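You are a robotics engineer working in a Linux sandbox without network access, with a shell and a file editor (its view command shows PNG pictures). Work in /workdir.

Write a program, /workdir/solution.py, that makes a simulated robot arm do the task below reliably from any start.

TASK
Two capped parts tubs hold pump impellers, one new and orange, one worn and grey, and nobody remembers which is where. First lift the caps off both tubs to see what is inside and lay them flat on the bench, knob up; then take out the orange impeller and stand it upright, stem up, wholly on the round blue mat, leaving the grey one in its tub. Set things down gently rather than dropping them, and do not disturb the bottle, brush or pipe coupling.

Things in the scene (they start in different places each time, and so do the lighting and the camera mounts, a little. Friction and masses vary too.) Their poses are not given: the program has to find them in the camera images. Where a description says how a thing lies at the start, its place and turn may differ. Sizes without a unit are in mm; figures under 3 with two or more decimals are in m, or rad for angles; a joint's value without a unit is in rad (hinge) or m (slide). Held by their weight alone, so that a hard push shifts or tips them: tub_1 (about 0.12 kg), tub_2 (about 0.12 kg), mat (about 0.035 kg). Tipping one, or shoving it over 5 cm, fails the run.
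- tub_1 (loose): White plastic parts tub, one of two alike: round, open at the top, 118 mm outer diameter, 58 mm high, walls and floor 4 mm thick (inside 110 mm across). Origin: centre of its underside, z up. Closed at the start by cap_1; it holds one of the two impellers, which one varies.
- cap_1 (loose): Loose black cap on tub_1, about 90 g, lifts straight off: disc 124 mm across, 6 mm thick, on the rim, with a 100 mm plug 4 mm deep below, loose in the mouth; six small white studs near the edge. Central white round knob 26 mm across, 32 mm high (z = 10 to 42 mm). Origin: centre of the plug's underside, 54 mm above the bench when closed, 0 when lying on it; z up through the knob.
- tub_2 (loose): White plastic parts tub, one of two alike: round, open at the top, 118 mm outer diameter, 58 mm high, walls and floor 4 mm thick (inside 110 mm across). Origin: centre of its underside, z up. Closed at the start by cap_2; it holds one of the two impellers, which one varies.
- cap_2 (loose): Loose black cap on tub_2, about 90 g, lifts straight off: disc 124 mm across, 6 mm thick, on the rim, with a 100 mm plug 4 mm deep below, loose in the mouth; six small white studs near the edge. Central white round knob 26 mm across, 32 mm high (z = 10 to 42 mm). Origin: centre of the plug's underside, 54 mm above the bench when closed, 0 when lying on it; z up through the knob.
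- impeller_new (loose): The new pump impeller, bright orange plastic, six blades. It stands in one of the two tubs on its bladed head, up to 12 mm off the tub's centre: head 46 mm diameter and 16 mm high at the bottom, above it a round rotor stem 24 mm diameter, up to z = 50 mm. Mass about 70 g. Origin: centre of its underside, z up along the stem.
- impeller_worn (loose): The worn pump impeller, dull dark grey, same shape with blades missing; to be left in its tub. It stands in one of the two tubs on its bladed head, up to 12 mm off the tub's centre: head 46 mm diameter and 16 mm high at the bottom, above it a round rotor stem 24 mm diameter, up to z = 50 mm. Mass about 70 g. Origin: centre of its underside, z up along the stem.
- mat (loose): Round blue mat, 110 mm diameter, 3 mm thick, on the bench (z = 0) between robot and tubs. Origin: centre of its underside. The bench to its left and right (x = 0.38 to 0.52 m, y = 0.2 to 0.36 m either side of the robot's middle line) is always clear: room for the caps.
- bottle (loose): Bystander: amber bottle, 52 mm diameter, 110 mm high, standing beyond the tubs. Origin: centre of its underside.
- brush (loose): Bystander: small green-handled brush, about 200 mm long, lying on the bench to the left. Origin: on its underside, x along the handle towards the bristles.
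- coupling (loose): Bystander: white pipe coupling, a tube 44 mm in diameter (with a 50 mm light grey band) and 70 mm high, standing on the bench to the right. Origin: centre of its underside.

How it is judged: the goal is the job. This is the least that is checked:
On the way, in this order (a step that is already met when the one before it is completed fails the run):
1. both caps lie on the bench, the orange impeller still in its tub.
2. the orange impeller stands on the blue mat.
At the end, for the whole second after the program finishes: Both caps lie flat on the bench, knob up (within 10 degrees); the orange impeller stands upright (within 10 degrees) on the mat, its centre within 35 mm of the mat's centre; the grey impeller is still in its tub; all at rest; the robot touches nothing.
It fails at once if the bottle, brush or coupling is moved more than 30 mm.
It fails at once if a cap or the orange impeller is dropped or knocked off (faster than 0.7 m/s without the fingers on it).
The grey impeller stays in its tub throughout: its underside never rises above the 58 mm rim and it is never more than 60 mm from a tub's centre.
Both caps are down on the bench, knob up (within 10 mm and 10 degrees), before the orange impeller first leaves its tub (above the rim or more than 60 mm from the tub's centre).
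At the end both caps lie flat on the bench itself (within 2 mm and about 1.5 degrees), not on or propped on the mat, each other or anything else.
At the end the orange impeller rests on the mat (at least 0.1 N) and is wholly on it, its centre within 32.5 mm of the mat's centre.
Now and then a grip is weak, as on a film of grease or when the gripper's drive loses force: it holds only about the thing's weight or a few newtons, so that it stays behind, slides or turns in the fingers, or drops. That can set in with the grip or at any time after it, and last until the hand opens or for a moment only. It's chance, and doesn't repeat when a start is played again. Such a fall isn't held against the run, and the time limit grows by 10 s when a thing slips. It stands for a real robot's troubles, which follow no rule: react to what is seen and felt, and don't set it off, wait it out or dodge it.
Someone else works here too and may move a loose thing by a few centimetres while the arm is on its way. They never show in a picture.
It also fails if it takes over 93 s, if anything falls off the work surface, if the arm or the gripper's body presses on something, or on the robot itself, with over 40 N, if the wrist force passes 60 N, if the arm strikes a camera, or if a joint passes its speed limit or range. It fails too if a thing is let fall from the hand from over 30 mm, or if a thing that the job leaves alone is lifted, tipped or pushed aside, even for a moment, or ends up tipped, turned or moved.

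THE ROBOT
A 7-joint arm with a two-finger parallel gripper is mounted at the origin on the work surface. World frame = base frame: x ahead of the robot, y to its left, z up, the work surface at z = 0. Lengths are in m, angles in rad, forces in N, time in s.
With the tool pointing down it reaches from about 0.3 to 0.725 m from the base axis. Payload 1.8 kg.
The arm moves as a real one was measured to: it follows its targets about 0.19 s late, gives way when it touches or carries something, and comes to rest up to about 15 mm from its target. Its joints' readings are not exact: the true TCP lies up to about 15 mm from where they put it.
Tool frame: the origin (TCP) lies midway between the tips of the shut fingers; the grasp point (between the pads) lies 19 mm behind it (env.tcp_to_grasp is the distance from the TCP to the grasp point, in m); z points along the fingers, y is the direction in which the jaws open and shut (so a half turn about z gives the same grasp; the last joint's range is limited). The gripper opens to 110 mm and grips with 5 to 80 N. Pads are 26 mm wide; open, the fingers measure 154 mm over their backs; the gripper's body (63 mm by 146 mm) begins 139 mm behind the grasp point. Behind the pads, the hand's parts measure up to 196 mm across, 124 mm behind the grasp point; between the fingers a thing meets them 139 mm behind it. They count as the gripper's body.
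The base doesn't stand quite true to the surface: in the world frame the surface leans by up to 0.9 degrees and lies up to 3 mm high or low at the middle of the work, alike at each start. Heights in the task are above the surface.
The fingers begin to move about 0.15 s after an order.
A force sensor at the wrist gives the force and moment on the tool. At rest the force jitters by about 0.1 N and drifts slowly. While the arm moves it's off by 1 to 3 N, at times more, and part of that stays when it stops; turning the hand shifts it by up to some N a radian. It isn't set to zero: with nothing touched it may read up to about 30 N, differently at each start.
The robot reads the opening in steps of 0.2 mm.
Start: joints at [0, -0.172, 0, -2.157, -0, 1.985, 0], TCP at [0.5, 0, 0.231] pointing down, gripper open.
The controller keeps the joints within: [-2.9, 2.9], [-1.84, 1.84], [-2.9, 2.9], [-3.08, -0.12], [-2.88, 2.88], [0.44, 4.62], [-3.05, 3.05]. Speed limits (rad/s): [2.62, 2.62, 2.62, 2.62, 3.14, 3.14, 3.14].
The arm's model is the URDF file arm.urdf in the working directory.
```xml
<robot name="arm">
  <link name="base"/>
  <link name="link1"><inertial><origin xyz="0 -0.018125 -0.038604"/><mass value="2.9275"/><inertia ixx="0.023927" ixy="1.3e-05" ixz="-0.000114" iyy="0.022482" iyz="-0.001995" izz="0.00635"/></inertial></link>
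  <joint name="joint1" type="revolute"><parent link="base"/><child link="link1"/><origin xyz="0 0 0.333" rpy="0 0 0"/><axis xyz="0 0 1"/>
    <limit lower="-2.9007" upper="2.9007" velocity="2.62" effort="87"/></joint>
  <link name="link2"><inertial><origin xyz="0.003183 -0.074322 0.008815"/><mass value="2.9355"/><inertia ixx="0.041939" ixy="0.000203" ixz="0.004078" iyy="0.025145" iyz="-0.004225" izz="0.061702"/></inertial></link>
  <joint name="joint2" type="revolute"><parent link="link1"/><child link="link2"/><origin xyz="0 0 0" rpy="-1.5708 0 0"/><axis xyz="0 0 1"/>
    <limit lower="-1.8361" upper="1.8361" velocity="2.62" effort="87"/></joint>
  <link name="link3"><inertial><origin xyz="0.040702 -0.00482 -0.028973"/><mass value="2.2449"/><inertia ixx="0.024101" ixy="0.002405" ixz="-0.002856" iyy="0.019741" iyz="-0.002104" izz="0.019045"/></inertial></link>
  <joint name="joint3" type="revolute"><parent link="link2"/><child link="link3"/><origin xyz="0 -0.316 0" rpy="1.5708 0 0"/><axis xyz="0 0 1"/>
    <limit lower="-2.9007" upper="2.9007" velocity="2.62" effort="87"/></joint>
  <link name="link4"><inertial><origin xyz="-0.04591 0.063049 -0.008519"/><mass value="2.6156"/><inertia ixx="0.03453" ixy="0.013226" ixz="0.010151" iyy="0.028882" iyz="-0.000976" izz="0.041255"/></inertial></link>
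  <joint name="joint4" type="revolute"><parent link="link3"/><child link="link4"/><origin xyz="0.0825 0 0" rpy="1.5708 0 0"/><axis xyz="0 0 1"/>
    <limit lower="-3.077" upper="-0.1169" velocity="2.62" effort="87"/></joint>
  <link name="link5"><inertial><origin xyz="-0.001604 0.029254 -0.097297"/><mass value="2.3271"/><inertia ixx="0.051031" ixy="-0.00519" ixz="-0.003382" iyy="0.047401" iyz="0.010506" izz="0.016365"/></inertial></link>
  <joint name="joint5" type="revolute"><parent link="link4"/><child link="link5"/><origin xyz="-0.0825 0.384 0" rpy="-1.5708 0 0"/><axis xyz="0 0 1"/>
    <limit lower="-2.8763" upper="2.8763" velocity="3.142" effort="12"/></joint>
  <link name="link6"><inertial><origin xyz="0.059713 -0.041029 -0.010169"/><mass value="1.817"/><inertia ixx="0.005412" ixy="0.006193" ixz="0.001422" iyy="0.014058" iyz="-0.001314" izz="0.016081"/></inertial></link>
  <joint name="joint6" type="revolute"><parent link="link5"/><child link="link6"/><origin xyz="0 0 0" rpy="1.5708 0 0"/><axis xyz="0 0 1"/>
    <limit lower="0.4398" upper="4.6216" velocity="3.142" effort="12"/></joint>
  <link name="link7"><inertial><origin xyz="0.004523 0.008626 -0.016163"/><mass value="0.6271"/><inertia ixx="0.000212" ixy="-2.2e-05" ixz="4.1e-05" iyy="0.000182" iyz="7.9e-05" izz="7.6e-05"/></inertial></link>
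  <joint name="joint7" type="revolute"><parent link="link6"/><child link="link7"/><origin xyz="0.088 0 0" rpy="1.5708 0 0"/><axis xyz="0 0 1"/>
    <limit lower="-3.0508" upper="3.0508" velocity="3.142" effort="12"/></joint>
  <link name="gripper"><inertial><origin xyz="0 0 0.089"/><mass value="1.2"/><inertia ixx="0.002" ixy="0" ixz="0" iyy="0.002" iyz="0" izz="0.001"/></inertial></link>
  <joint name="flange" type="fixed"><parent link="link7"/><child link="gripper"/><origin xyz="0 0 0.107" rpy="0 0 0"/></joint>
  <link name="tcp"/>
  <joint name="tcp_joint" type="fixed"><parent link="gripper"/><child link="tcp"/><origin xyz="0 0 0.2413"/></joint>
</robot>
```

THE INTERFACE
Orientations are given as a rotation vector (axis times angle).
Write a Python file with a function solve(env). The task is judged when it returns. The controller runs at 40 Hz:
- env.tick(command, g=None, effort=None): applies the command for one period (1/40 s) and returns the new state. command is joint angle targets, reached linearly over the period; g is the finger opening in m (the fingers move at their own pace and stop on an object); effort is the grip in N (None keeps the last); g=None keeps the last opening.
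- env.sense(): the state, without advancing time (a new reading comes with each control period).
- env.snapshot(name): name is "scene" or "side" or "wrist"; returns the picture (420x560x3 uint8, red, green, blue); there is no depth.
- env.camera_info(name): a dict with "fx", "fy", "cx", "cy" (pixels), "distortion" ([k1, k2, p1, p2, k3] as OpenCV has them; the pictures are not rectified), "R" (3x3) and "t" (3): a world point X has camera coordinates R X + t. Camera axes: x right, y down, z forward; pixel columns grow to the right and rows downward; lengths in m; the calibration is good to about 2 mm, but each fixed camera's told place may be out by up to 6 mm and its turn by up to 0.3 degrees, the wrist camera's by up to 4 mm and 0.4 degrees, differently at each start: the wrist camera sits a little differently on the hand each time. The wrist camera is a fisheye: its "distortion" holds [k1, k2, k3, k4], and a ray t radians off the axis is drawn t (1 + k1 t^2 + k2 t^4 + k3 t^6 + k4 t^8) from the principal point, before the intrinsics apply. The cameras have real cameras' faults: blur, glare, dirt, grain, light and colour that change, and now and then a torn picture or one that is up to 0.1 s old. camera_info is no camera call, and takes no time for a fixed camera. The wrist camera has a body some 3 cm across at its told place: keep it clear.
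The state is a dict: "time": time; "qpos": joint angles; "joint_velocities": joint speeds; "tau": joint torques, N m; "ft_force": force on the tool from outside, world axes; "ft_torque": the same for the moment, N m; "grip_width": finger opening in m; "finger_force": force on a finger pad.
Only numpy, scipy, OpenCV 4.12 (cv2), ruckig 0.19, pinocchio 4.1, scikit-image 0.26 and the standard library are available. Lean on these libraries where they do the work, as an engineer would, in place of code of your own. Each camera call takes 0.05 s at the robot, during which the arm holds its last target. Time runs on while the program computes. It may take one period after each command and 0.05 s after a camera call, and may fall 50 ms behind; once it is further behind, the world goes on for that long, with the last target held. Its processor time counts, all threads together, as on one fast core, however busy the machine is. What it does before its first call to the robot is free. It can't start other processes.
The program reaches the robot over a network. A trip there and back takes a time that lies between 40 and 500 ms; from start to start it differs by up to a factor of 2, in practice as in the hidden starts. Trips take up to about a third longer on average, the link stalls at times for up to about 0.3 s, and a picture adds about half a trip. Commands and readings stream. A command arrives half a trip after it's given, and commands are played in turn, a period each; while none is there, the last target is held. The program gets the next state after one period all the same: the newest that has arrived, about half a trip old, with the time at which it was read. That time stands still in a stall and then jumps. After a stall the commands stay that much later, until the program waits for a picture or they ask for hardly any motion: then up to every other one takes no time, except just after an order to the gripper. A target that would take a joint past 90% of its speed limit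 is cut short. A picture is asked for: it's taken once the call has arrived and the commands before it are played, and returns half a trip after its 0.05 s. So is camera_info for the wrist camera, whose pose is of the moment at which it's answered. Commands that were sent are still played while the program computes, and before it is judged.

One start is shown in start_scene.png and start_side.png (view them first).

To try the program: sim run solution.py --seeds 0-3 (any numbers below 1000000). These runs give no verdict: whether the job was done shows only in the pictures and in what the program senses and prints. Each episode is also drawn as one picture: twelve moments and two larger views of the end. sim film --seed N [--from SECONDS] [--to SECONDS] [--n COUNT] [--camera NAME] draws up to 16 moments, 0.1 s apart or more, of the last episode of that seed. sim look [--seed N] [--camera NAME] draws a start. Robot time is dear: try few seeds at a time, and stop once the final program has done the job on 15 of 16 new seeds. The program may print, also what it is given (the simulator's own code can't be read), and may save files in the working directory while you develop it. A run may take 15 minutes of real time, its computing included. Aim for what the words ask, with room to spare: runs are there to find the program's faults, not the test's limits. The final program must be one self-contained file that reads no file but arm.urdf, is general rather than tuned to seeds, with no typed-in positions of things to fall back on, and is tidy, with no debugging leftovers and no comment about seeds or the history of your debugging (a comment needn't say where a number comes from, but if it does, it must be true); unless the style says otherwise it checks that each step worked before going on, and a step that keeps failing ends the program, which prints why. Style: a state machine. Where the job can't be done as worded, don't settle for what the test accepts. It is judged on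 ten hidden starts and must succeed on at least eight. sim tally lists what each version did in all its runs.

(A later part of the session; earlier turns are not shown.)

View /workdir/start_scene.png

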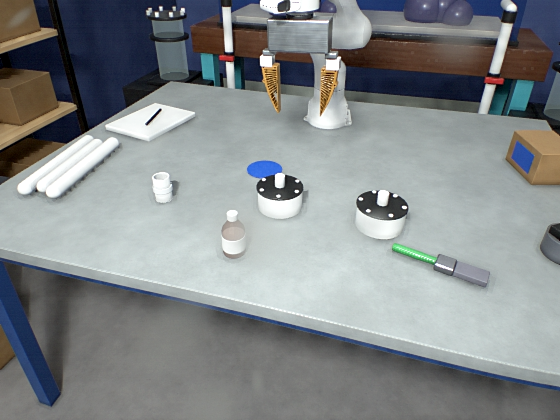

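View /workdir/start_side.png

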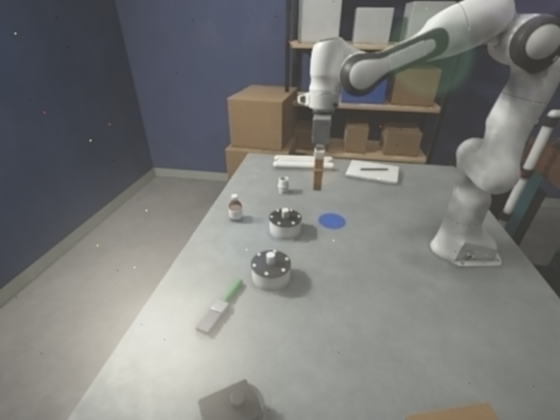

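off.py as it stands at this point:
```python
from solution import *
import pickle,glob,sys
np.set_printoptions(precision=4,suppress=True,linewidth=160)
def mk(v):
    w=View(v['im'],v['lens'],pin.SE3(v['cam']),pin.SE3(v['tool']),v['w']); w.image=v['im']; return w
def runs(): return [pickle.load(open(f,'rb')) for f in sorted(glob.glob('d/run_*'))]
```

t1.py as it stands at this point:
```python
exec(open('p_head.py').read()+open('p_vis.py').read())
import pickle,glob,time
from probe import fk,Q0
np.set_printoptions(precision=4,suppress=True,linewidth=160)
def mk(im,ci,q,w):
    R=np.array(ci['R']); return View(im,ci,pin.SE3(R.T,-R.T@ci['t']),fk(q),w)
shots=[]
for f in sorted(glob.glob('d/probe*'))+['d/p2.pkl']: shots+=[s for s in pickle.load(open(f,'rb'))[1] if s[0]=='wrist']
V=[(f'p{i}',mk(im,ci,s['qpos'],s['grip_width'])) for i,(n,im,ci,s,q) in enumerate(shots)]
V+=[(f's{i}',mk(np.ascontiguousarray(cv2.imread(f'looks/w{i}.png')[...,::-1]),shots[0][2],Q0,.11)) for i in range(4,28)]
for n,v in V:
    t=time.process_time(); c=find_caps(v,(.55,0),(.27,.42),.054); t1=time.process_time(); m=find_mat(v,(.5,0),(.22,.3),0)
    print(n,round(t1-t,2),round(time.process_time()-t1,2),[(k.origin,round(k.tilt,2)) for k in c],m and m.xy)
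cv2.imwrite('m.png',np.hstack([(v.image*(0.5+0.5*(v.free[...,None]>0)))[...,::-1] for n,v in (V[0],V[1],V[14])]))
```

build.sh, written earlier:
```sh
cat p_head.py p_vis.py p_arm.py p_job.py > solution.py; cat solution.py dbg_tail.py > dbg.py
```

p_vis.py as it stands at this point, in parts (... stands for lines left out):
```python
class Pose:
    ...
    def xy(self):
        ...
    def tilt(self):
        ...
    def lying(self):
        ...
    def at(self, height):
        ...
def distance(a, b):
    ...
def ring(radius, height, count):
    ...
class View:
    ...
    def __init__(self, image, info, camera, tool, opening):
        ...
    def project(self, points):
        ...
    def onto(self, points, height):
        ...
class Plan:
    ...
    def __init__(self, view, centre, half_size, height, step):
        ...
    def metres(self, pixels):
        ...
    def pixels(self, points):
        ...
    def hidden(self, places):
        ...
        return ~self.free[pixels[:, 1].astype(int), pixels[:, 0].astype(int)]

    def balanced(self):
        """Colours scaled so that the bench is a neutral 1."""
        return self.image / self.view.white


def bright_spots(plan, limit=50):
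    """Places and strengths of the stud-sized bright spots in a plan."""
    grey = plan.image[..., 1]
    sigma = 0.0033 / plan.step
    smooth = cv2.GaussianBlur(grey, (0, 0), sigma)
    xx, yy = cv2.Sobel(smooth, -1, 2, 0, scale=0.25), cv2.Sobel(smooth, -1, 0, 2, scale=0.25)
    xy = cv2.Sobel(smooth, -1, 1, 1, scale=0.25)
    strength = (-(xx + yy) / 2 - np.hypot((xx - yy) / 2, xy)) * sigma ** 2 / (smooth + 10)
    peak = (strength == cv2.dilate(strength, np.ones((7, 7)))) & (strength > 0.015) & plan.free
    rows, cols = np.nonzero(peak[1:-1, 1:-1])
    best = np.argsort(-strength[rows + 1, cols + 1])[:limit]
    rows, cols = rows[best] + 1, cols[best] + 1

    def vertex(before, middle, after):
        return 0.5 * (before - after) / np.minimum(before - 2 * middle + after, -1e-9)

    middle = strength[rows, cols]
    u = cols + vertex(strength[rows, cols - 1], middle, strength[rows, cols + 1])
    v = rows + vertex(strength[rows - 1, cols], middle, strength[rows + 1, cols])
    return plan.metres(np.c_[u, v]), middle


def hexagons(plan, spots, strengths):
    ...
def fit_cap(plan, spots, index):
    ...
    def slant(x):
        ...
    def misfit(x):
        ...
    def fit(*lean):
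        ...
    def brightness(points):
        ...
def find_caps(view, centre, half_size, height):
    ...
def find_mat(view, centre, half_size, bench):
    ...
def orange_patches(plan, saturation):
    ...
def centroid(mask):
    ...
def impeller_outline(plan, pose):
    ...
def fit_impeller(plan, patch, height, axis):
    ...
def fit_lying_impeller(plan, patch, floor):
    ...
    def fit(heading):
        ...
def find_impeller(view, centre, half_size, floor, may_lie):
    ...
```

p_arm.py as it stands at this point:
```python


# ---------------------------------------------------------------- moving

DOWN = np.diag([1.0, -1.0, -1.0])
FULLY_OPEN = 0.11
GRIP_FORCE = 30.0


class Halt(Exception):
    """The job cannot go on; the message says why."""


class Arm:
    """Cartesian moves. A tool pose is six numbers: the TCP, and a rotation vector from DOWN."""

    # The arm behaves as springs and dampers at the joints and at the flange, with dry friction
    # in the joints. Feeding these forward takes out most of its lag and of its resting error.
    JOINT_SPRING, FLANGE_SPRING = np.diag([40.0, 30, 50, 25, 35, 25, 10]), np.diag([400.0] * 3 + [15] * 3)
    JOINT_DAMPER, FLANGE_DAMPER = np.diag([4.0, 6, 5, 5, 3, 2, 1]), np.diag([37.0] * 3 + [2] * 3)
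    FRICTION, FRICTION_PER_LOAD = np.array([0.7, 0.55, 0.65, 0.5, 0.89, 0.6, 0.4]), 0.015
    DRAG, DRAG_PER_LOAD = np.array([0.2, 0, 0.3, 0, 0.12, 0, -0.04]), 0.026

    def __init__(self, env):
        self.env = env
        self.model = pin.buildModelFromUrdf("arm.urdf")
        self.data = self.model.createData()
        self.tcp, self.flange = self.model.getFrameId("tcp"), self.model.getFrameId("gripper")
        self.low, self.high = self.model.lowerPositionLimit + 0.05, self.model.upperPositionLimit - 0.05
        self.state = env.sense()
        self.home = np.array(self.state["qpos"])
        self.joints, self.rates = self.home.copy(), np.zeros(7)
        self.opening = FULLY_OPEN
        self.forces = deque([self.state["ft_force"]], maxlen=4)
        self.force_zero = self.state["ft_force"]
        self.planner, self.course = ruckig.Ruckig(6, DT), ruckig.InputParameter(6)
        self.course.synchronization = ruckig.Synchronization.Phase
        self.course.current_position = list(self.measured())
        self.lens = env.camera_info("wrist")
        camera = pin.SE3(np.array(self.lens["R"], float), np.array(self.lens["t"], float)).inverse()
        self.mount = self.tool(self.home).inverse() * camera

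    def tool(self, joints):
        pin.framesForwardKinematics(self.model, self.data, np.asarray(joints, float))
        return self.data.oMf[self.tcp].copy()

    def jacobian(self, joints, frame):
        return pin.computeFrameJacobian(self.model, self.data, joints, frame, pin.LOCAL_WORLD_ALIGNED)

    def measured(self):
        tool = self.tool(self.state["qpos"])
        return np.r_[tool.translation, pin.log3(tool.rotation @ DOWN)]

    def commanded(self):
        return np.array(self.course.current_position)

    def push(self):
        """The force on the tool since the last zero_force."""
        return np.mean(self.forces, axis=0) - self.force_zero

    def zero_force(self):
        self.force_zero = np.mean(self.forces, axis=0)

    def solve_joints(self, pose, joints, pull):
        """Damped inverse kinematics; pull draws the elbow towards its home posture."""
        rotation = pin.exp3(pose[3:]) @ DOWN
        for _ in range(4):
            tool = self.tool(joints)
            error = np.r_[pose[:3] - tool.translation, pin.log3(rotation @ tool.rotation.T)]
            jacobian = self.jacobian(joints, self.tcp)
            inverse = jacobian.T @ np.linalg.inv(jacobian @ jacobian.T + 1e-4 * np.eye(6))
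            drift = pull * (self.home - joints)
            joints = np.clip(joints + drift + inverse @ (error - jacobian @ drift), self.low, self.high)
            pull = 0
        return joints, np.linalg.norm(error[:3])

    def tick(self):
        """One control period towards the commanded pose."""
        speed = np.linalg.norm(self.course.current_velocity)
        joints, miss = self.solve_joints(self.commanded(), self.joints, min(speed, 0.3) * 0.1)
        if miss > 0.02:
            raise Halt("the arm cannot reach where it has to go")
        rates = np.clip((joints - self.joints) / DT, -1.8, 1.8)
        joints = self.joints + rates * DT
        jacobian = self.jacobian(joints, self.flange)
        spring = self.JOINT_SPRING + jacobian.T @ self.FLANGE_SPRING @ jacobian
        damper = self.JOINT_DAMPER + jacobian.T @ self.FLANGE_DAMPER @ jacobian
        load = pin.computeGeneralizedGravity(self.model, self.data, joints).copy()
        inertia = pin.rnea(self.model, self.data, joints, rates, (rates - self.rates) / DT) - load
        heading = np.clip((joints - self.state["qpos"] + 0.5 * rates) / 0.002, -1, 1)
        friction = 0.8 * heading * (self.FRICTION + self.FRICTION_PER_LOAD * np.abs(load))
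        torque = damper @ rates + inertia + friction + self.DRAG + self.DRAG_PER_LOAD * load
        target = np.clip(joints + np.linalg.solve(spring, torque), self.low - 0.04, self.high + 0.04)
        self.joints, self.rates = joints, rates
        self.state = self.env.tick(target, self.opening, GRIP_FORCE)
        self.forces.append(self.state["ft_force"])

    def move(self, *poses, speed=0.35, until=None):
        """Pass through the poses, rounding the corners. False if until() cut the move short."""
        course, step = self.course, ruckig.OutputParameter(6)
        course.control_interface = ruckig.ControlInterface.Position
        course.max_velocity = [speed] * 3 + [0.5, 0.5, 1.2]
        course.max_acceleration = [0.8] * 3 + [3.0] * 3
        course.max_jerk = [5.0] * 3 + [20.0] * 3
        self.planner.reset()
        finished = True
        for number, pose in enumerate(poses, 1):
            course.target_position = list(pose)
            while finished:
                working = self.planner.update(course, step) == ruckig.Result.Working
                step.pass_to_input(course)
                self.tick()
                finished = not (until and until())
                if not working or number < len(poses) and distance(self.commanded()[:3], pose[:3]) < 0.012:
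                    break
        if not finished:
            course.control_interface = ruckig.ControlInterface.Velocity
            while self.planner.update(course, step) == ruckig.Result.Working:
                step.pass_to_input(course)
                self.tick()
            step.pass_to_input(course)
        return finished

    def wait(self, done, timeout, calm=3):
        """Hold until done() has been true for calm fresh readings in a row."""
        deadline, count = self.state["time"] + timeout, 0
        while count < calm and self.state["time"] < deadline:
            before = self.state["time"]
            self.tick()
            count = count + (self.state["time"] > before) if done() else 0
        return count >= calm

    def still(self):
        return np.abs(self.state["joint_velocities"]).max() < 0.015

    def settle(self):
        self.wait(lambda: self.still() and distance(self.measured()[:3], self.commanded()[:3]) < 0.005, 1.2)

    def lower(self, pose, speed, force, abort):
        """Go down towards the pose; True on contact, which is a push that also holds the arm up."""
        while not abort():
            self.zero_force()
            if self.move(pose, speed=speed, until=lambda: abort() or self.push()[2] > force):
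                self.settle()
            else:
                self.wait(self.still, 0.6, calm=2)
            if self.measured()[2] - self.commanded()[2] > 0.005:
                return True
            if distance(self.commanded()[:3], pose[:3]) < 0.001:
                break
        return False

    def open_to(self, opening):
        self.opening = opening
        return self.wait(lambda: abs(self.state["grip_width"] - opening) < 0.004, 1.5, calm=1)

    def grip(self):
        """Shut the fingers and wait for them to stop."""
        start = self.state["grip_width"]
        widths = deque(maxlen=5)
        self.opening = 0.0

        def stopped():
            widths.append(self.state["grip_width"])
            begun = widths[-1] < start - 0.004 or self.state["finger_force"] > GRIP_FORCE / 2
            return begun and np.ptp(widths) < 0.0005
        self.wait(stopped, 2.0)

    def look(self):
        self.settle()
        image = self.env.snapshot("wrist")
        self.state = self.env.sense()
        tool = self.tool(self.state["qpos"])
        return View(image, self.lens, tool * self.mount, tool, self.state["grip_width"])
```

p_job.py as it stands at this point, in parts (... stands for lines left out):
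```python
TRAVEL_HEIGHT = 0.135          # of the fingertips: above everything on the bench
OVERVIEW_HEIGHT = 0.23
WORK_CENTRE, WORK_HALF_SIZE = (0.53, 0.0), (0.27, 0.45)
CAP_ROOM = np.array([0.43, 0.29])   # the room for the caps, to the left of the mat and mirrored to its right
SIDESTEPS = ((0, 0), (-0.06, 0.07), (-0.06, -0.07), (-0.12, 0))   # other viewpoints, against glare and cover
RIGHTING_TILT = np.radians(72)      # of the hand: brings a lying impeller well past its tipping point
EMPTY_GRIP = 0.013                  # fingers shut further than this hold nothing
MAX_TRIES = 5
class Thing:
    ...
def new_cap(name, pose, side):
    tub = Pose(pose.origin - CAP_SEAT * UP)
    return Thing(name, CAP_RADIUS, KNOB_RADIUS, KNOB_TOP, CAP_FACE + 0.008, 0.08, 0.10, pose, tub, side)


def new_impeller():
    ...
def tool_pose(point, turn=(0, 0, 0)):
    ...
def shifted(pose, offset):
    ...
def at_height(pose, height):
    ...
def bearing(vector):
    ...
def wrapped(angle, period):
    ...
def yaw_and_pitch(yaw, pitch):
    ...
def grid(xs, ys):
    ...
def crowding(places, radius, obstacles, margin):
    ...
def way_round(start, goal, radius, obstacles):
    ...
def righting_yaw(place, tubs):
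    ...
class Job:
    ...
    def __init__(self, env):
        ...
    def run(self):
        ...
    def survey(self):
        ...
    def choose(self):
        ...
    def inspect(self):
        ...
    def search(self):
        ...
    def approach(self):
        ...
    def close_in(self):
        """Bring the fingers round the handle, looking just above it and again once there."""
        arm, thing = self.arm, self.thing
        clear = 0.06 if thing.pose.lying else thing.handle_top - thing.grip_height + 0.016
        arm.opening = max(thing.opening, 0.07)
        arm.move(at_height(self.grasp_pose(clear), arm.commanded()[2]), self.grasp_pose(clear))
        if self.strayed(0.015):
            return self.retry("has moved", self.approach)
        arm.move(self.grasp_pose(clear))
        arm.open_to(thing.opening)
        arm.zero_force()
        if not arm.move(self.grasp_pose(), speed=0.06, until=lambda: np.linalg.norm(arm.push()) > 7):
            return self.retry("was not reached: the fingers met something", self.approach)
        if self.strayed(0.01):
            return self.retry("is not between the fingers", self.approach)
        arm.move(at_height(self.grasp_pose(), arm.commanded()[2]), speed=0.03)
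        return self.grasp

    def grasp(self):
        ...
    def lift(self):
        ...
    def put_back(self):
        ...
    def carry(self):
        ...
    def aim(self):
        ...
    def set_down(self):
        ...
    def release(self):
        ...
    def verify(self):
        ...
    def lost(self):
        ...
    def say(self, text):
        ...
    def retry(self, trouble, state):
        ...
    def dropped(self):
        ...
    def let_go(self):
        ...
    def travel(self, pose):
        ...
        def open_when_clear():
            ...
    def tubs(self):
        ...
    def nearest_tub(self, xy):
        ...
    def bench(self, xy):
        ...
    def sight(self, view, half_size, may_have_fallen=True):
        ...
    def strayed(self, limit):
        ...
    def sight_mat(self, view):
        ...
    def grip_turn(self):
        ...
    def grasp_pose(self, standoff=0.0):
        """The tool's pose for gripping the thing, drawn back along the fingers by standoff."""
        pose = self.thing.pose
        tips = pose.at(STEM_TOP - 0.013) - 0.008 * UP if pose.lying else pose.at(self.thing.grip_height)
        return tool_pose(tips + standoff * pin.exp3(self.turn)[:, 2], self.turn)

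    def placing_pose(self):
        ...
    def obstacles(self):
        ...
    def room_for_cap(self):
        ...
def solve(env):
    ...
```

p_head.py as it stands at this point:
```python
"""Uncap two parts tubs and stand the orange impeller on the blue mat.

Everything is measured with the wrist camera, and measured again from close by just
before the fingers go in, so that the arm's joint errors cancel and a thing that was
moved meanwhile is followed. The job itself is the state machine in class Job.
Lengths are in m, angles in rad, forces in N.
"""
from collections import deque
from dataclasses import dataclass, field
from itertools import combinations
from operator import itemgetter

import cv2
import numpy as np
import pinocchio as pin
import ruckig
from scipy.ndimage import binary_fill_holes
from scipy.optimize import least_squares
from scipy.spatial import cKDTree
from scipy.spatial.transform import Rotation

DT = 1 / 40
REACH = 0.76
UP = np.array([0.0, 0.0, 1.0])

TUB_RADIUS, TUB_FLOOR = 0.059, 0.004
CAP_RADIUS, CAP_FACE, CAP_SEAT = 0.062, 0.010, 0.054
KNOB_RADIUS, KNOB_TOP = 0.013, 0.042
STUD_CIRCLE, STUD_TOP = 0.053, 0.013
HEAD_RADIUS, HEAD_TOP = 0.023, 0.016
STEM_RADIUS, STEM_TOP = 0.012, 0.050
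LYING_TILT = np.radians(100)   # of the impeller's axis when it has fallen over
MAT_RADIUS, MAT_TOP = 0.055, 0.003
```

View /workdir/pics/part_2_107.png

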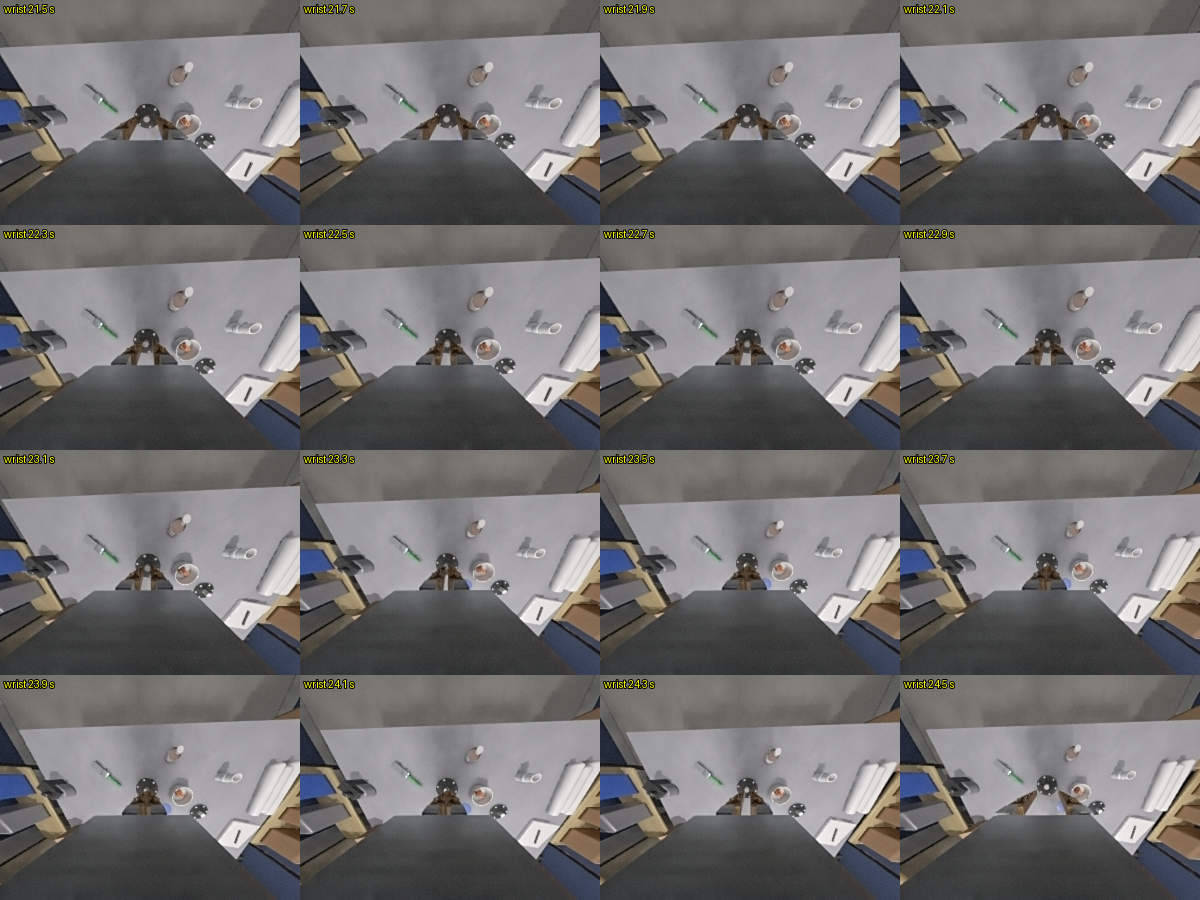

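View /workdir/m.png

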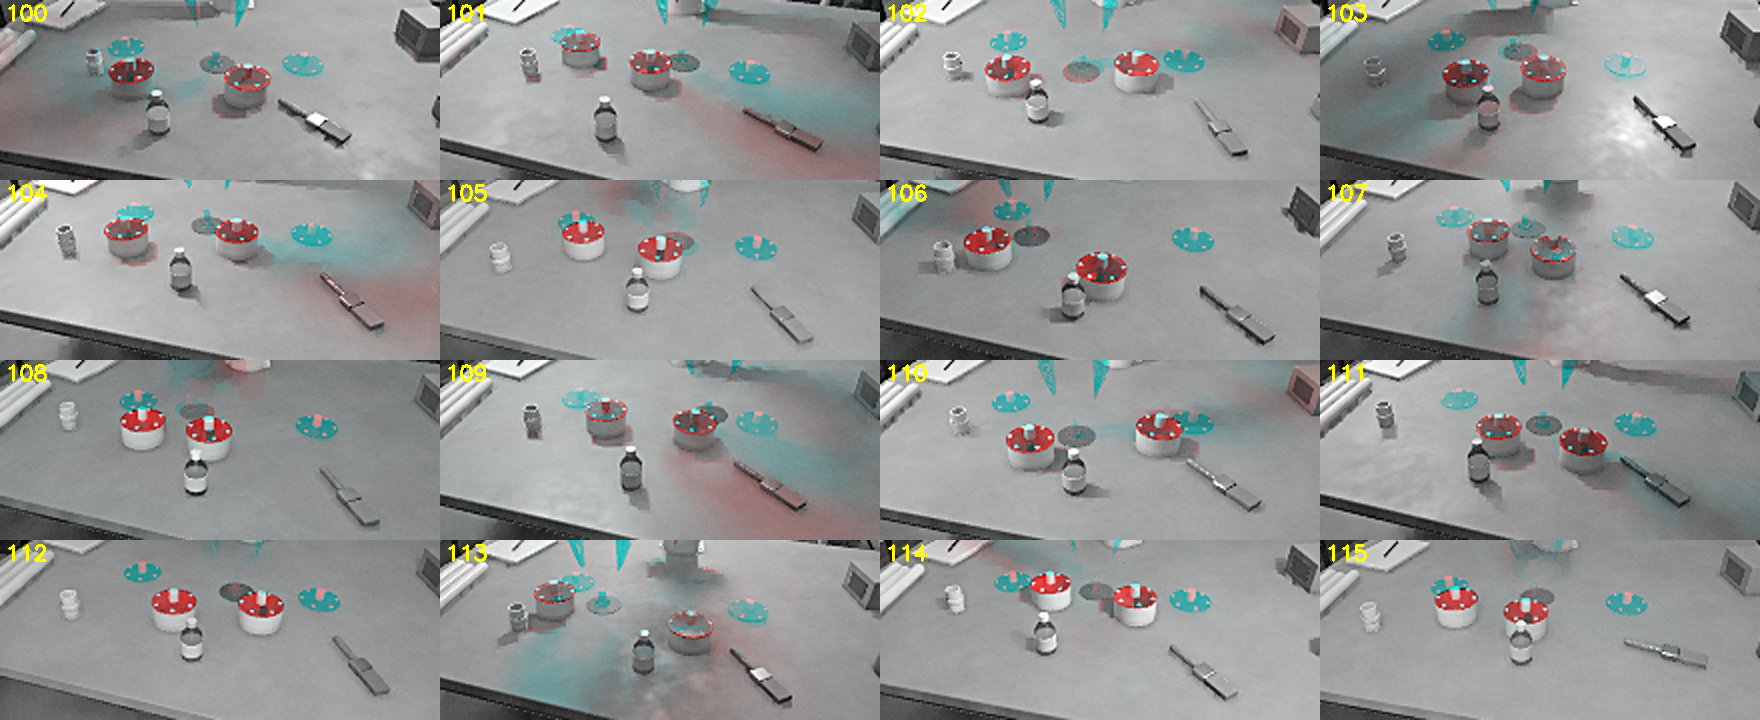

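```bash
cd /workdir; cp pics/film_27_107.png first107.png; sim run dbg.py --seeds 107 | cut -c1-170; sim tally | tail -2; python3 - <<'E'
import cv2,glob,os,numpy as np
f=max(glob.glob('pics/film_*_107.png'),key=os.path.getmtime); print(f)
o=[np.hstack([cv2.resize(im[790:930,200:360],None,fx=4,fy=4,interpolation=cv2.INTER_CUBIC),cv2.resize(im[850:990,830:990],None,fx=4,fy=4,interpolation=cv2.INTER_CUBIC)]) for im in (cv2.imread('first107.png'),cv2.imread(f))]
cv2.imwrite('m.png',np.vstack(o))
E
```

View /workdir/m.png

```text
seed 107: ran (53.09 s, 0.11 s of it while the program computed)
  peaks (forces smoothed over 0.04 s; joint_speed as a share of its limit): {'wrist_N': 10.95, 'joint_speed': 0.37}
  printed:
          2.5 sight approach True [ 0.5765 -0.1246  0.052 ] tilt 0.00 tcp [ 0.5813 -0.1285  0.1357] err [-1.5  0.1  0.7 -1.6  0.7 -1.2]
          4.1 sight close_in True [ 0.5767 -0.1234  0.0533] tilt 0.00 tcp [ 0.5767 -0.125   0.1102] err [ 0.2 -0.4  0.2 -1.6  0.1  1.4]
          6.1 sight close_in True [ 0.5768 -0.1222  0.0535] tilt 0.00 tcp [ 0.5762 -0.1234  0.0732] err [-0.5 -0.   1.9 -2.1  1.  -0.1]
          7.1 lift w 0.0235 ff 29.9 push [-0.7  0.2  3.2] tcp [ 0.5769 -0.1227  0.0733] goal None
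          13.0 release w 0.0224 ff 31.6 push [-1.1  0.4  5.8] tcp [ 0.4347 -0.2904  0.0194] goal [ 0.43       -0.29       -0.00046674]
          15.6 sight verify True [ 0.4303 -0.3015  0.001 ] tilt 0.00 tcp [ 0.4308 -0.2887  0.1348] err [ 0.8  1.3 -0.2  2.8 -3.2  2.2]
     15.6 s  the right cap is in place, 259 mm from the mat's centre
          18.1 sight approach True [0.6291 0.075  0.0479] tilt 0.00 tcp [0.6303 0.0734 0.1357] err [-0.9  0.1  0.7  3.3 -1.3  1.3]
          19.4 sight close_in True [0.629  0.0761 0.0489] tilt 0.00 tcp [0.6281 0.075  0.106 ] err [-1.   0.1  0.1  3.3  2.5  1.5]
          21.6 sight close_in True [0.6287 0.0773 0.0493] tilt 0.00 tcp [0.6282 0.0764 0.07  ] err [-0.8  0.2  3.1  2.9  1.1  0.7]
          22.6 lift w 0.0224 ff 30.0 push [-0.1 -0.4  1.6] tcp [0.6287 0.0765 0.07  ] goal [ 0.43       -0.29       -0.00046674]
          28.6 release w 0.0224 ff 29.9 push [-1.5 -0.7  8.2] tcp [0.4326 0.2907 0.0129] goal [ 0.43        0.29       -0.00467986]
          31.3 sight verify True [ 0.4359  0.2851 -0.0077] tilt 0.00 tcp [0.43   0.289  0.1353] err [ 0.  -1.   0.3 -2.2 -2.3 -1.9]
     31.3 s  the left cap is in place, 326 mm from the mat's centre
     35.8 s  the orange impeller is in the tub at [ 0.577 -0.122]
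          37.2 sight approach True [ 0.5867 -0.1282  0.0035] tilt 0.00 tcp [ 0.5865 -0.1279  0.1357] err [-0.6  0.2  0.7 -2.6 -1.8 -1.4]
          38.7 sight close_in True [ 0.5854 -0.1256  0.0035] tilt 0.00 tcp [ 0.5861 -0.1283  0.0699] err [-0.6 -0.1  0.4 -2.3  1.6 -1.6]
          41.2 sight close_in True [ 0.5846 -0.1235  0.0035] tilt 0.00 tcp [ 0.5847 -0.1257  0.0287] err [-0.7 -0.   1.2 -2.1  1.8 -1.5]
          42.2 lift w 0.0204 ff 30.0 push [-0.2 -0.4  1.6] tcp [ 0.5849 -0.1235  0.0285] goal [ 0.43        0.29       -0.00467986]
          49.0 release w 0.0204 ff 30.1 push [-1.8  0.3  7.8] tcp [ 0.452  -0.04    0.0257] goal [ 0.44783686 -0.03980991  0.00253326]
          51.6 sight verify True [ 0.453  -0.048   0.0035] tilt 0.00 tcp [ 0.4482 -0.0389  0.1351] err [ 0.4  0.9  0.1  3.1 -1.2  1.8]
     51.6 s  the orange impeller is in place, 9 mm from the mat's centre
     51.6 s  done: both caps lie on the bench and the orange impeller stands on the mat
    d/run_1799215870101555194.pkl
seed 107 drawn, picture: /workdir/pics/film_36_107.png
1 run
version 11, solution.py as it stands: 16 runs, on seeds 100-115; peak wrist force 13 N, highest fall 0 mm, largest shift of a thing to be left alone 15 mm
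version 12, dbg.py: 1 runs, on seeds 107; peak wrist force 11 N, highest fall 0 mm, largest shift of a thing to be left alone 1 mm
pics/film_36_107.png
```

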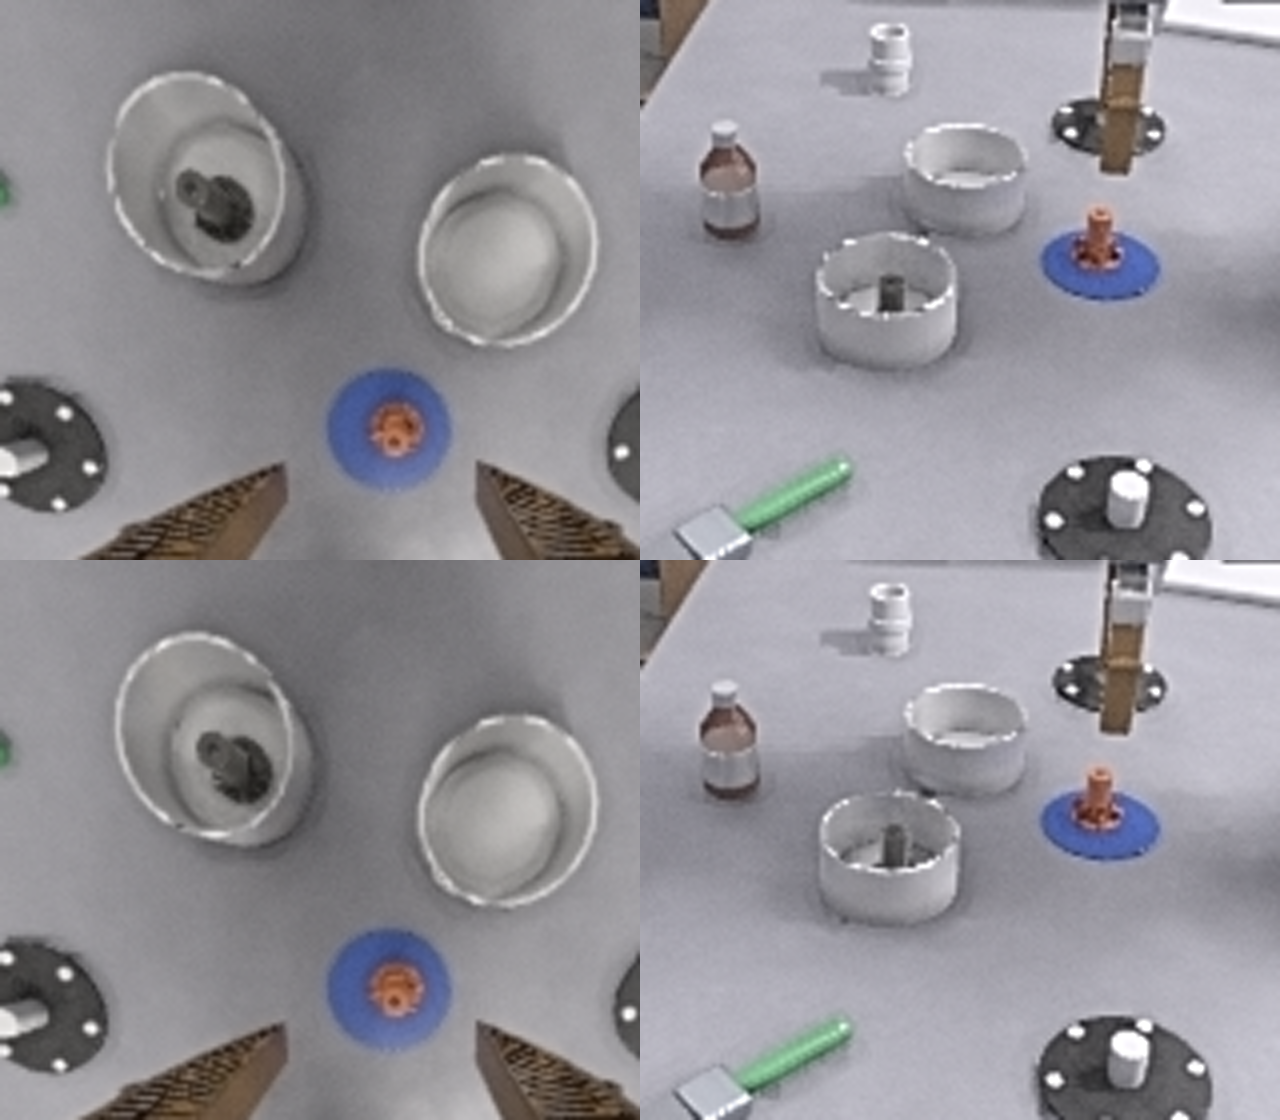

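```bash
cd /workdir; cat > t11.py <<'E'
from off import *
np.set_printoptions(precision=1)
S=[]
def tips(w,tool,op):
    s=np.arange(-.009,.0091,.00025); out=[]
    for side in (1,-1):
        P=np.array([(x,side*(op/2+d),0) for d in s for x in np.linspace(-.007,.005,7)])
        px=w.project(P@tool.rotation.T+tool.translation).astype('f4').reshape(len(s),7,2)
        prof=cv2.remap(w.image.astype('f4'),px,None,cv2.INTER_CUBIC).mean(1)
        g=np.linalg.norm(prof[8:]-prof[:-8],axis=1); out.append(s[4+np.argmax(g)])
    return out
for k,L in enumerate(runs()):
    V=L['views']; T=[];ver=[]
    for i,v in enumerate(V):
        if v['w']>.1: T.append(tips(mk(v),pin.SE3(v['tool']),v['w']))
        if v['state']=='approach' and 'cap' in v['thing'] and v.get('res') and i+2<len(V) and V[i+2].get('res') and V[i+2]['state']=='close_in' and v['res'][0][2]>.04:
            S.append((V[i+2]['res'][0][2]-v['res'][0][2])/(v['cam'][2,3]-V[i+2]['cam'][2,3]))
        if v['state']=='verify' and v.get('res') and 'cap' in v['thing']: ver.append((v['res'][0]-v['tool'][:3,3])[:2]*1000)
    T=np.array(T)*1000; mid=(T[:,0]-T[:,1])/2; sep=T.sum(1)
    z=[round(v['res'][0][2]*1000+v['res'][0][1]*18,1) for i,v in enumerate(V) if v['state']=='approach' and v.get('res') and 'cap' in v['thing'] and v['res'][0][2]>.04][:2]
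    print(k,'mid',np.median(mid).round(1),mid[:7],'sep',np.median(sep).round(1),sep[:7],'placed',*ver,z)
print(np.median(S),np.std(S),len(S))
E
python3 t11.py
```

```text
0 mid 0.9 [1.  0.9 1.  1.  1.  0.9 0.9] sep 0.8 [1.  0.8 1.  1.  0.5 0.8 0.8] placed [ 4.1 -4.6] [ 0.3 -8. ] [np.float64(53.0), np.float64(51.5)]
1 mid 0.2 [0.3 0.1 0.1 0.1 0.3 0.3 0.3] sep 1.3 [1.5 1.3 1.3 1.3 1.5 1.  1. ] placed [-1.1 -5.3] [ 4.7 -3.4] [np.float64(53.5), np.float64(54.2)]
2 mid 1.4 [1.3 1.4 1.4 1.4 1.4 1.4 1.4] sep -0.2 [ 0.  -0.2 -0.2 -0.2 -0.2 -0.2 -0.2] placed [-0.1 -7.1] [ 4.4 -5.1] [np.float64(51.1), np.float64(52.1)]
3 mid -2.4 [-2.4 -2.4 -2.4 -2.5 -2.4 -5.4  1.9] sep 0.8 [ 1.3  0.8  0.8  0.5  0.8 -5.2  9.3] placed [ 4.5 -0.9] [-0.5 -3. ] [np.float64(54.4), np.float64(53.8)]
4 mid 0.9 [1.  0.9 1.  1.  0.9 0.8 0.9] sep 0.8 [1.  0.8 1.  1.  0.8 1.  0.8] placed [ 4.1 -4.6] [ -5.1 -22.6] [np.float64(53.0), np.float64(51.5)]
5 mid 1.5 [1.6 1.5 1.5 1.5 1.5 1.5 1.5] sep -0.5 [-0.7 -0.5 -0.5 -0.5 -0.5 -0.5 -0.5] placed [-1.3 -6.3] [ 3.3 -5.5] [np.float64(49.4), np.float64(50.1)]
6 mid 0.6 [0.6 0.6 0.6 0.6 0.6 0.6 0.5] sep -1.2 [-0.7 -1.2 -1.2 -1.2 -1.2 -1.2 -1. ] placed [ 3.6 -4.7] [-1.3 -5.2] [np.float64(48.6), np.float64(49.0)]
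7 mid -0.5 [-0.6 -0.5 -0.6 -0.5 -0.5 -0.6 -0.5] sep 0.8 [0.8 1.  0.8 1.  1.  0.8 1. ] placed [-1.1 -3.4] [ 3.5 -3.1] [np.float64(52.8), np.float64(56.9)]
8 mid 1.5 [1.4 1.5 1.5 1.5 1.5 1.5 1.5] sep 2.0 [2.3 2.  2.  2.  2.  2.  2. ] placed [ 1.5 -4.7] [-1.7 -6.2] [np.float64(57.1), np.float64(60.6)]
9 mid -0.4 [-0.5 -0.4 -0.4 -0.5 -0.4 -0.4 -0.5] sep 0.8 [1.  0.8 0.8 1.  0.8 0.8 0.5] placed [-0.9 -4.9] [ 1.3 -4.6] [np.float64(52.4), np.float64(56.9)]
10 mid 2.1 [2.1 2.1 2.1 2.1 2.1 2.1 2.1] sep 0.8 [0.8 0.8 0.8 0.8 0.8 0.8 0.8] placed [ 4.5 -6.2] [-1.3 -7. ] [np.float64(52.7), np.float64(57.3)]
11 mid -0.4 [-0.5 -0.4 -0.4 -0.4 -0.5 -0.4 -0.4] sep 0.8 [1.  0.8 0.8 0.8 0.5 0.8 0.8] placed [-0.8 -4.9] [ 2.9 -3.8] [np.float64(52.4), np.float64(53.1)]
12 mid 2.1 [2.1 2.1 2.1 2.1 2.1 2.1 2.1] sep 0.8 [0.8 0.8 0.8 0.8 0.8 0.8 0.8] placed [ 3.9 -6. ] [-0.9 -7.2] [np.float64(52.7), np.float64(53.0)]
13 mid 1.5 [1.4 1.5 1.5 1.5 1.5 1.5 1.5] sep 2.0 [2.3 2.  2.  2.  2.  2.  2. ] placed [ 3.2 -5. ] [-1.6 -6.6] [np.float64(57.1), np.float64(56.7)]
14 mid -2.4 [-2.3 -2.4 -2.4 -2.3 -2.4 -2.4 -2.4] sep -0.7 [-0.5 -0.7 -0.7 -0.5 -0.7 -0.7 -0.7] placed [ 3.  -1.2] [-0.2 -2.3] [np.float64(50.7), np.float64(50.7)]
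15 mid 2.3 [2.4 2.3 2.3 2.1 2.3 2.3 2.4] sep -0.5 [ 0.3 -0.5 -0.5 -0.2 -0.5 -0.5 -0.2] placed [ 5.1 -6.8] [ 0.3 -8.5] [np.float64(49.7), np.float64(50.7)]
16 mid 1.4 [1.3 1.4 1.4 1.4 1.4 1.4 1.4] sep -0.2 [ 0.  -0.2 -0.2 -0.2 -0.2 -0.2 -0.2] placed [ -0.6 -12.8] [ 5.8 -3.9] [np.float64(49.8), np.float64(49.3)]
0.02401436154701691 0.02468893182369882 40
```

```bash
cd /workdir; sed -i 's/STUD_CIRCLE, STUD_TOP = 0.053/STUD_CIRCLE, STUD_TOP = 0.052/' p_head.py; python3 - <<'E'
s=open('p_vis.py').read()
s=s.replace('''def bright_spots(''','''def mount_error(view, tool, opening):
    """The camera's shift on the hand that puts the open fingertips where they are seen, or None."""
    offsets = np.linspace(-0.009, 0.009, 73)
    outward = []
    for side in (1, -1):
        points = np.array([(x, side * (opening / 2 + y), 0) for y in offsets for x in np.linspace(-0.007, 0.005, 7)])
        pixels = view.project(points @ tool.rotation.T + tool.translation).astype(np.float32)
        across = cv2.remap(view.image, pixels.reshape(-1, 7, 2), None, cv2.INTER_CUBIC).mean(axis=1)
        outward.append(offsets[4 + np.argmax(np.linalg.norm(across[8:] - across[:-8], axis=1))])
    sideways, wider = (outward[0] - outward[1]) / 2, sum(outward)
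    shift = -tool.actInv(view.eye) * wider / (opening + wider) - [0, sideways, 0]
    return shift if np.linalg.norm(shift) < 0.007 else None


def bright_spots(''')
open('p_vis.py','w').write(s)
s=open('p_arm.py').read()
s=s.replace('''.inverse() * camera
''','''.inverse() * camera
        self.mount_errors = []
''')
a=s.index("    def look")
s=s[:a]+'''    def look(self):
        """Take a picture at rest; with the hand open it also serves to correct the camera's mount."""
        self.settle()
        image = self.env.snapshot("wrist")
        self.state = self.env.sense()
        tool, opening = self.tool(self.state["qpos"]), self.state["grip_width"]
        if opening > FULLY_OPEN - 0.005:
            error = mount_error(View(image, self.lens, tool * self.mount, tool, opening), tool, opening)
            if error is not None:
                self.mount_errors.append(error)
        correction = pin.SE3(np.eye(3), np.median(self.mount_errors or [np.zeros(3)], axis=0))
        return View(image, self.lens, tool * correction * self.mount, tool, opening)
'''
open('p_arm.py','w').write(s)
s=open('p_job.py').read()
s=s.replace("CAP_FACE + 0.008, 0.08,","CAP_FACE + 0.009, 0.07,").replace("0.013) - 0.008 * UP","0.013) - 0.012 * UP").replace("arm.opening = max(thing.opening, 0.07)","arm.opening = 0.07")
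open('p_job.py','w').write(s)
E
sh build.sh; cat > t12.py <<'E'
from off import *
np.set_printoptions(precision=1)
for k,L in enumerate(runs()):
    V=L['views']; E=[e for v in V if v['w']>.105 for e in [mount_error(mk(v),pin.SE3(v['tool']),v['w'])] if e is not None]; e=np.median(E,0); o=[]
    for v in V:
        if 'cap' in (v['thing'] or '') and v.get('res') and v['state'] in('approach','close_in','verify') and v['t']<17:
            w=mk(v); T=pin.SE3(v['tool']); w=View(v['im'],v['lens'],T*pin.SE3(np.eye(3),e)*T.inverse()*w.camera,T,v['w']); w.image=v['im']
            c=find_caps(w,v['res'][0][:2],.1,v['res'][0][2])
            if not c: o.append('none'); continue
            c=c[0]; s=f"{c.origin[2]*1000:.1f}"
            if v['state']=='approach':
                p=Plan(w,c.xy,.07,c.origin[2]+.01,.00025); pr=p.image[260:300,:,1].mean(0); pc=p.image[:,270:290,1].mean(1); g=np.abs(pc[4:]-pc[:-4])
                s+=f"(R{((500+np.argmax(g[500:]))-np.argmax(g[:50]))/8:.1f})"
            if v['state']=='verify': s+=f" placed{(c.xy-T.translation[:2])*1000}"
            o.append(s)
    print(k,e*1000,len(E),*o)
E
python3 t12.py; python3 t1.py 2>/dev/null | grep '^s' | grep -c '(array.*(array'
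```

```text
0 [-0.6 -1.   1.7] 10 52.6(R62.1) 52.9 53.1 -1.7 placed[ 5.1 -3.8] 58.7(R62.1) 58.1
1 [-0.9 -0.3  2.5] 8 60.3(R61.4) 59.8 59.9 8.0 placed[-0.5 -5.1] 57.9(R59.4) 58.6
2 [ 0.2 -1.3 -0.5] 9 60.5(R59.1) 61.6 60.8 8.6 placed[ 1.6 -5.8] 56.4(R57.1)
3 [-0.6  2.3  1.5] 6 55.8(R61.6) 55.6 55.9 1.5 placed[ 5.3 -3.4]
4 [-0.7 -1.   2. ] 9 52.3(R62.1) 52.6 52.9 -2.0 placed[ 5.  -3.9] 58.4(R62.1) 57.8
5 [ 0.4 -1.4 -1. ] 11 59.4(R61.4) 59.1 59.7 7.6(R62.5) 7.5 7.8
6 [ 0.9 -0.5 -2.5] 12 53.0(R61.8) 53.8 54.0 0.6(R61.6) 1.3 1.1
7 [-0.6  0.4  1.5] 12 60.5(R61.8) 60.1 60.9 66.0(R63.6) 64.8 65.3
8 [-1.5 -1.7  4. ] 18 54.4(R61.6) 54.5 54.4 58.5(R61.4) 65.9 65.7
9 [-0.6  0.3  1.5] 18 58.6(R61.6) 59.8 59.4 64.1(R61.8) 64.2 63.7
10 [-0.6 -2.2  1.5] 21 55.8(R61.0) 56.4 56.3
11 [-0.6  0.3  1.5] 10 58.7(R61.6) 59.8 59.4 7.8 placed[ 0.1 -5.3] 54.8(R61.6)
12 [-0.6 -2.2  1.5] 12 55.8(R61.0) 56.5 56.3 0.4 placed[ 5. -4.] 58.9(R61.8)
13 [-1.5 -1.7  4. ] 13 54.4(R61.6) 54.5 54.4 54.8(R61.8) 54.7 54.7
14 [ 0.6  2.5 -1.5] 10 55.3(R60.0) 55.8 56.6 1.9(R62.4) 0.8 -0.3
15 [ 0.4 -2.2 -1. ] 12 53.7(R61.9) 54.9 55.0 1.0(R61.8) 0.3 -0.2
16 [ 0.2 -1.3 -0.5] 9 57.9(R61.8) 58.6 58.8 7.9 placed[  1.1 -11.4]
24
```

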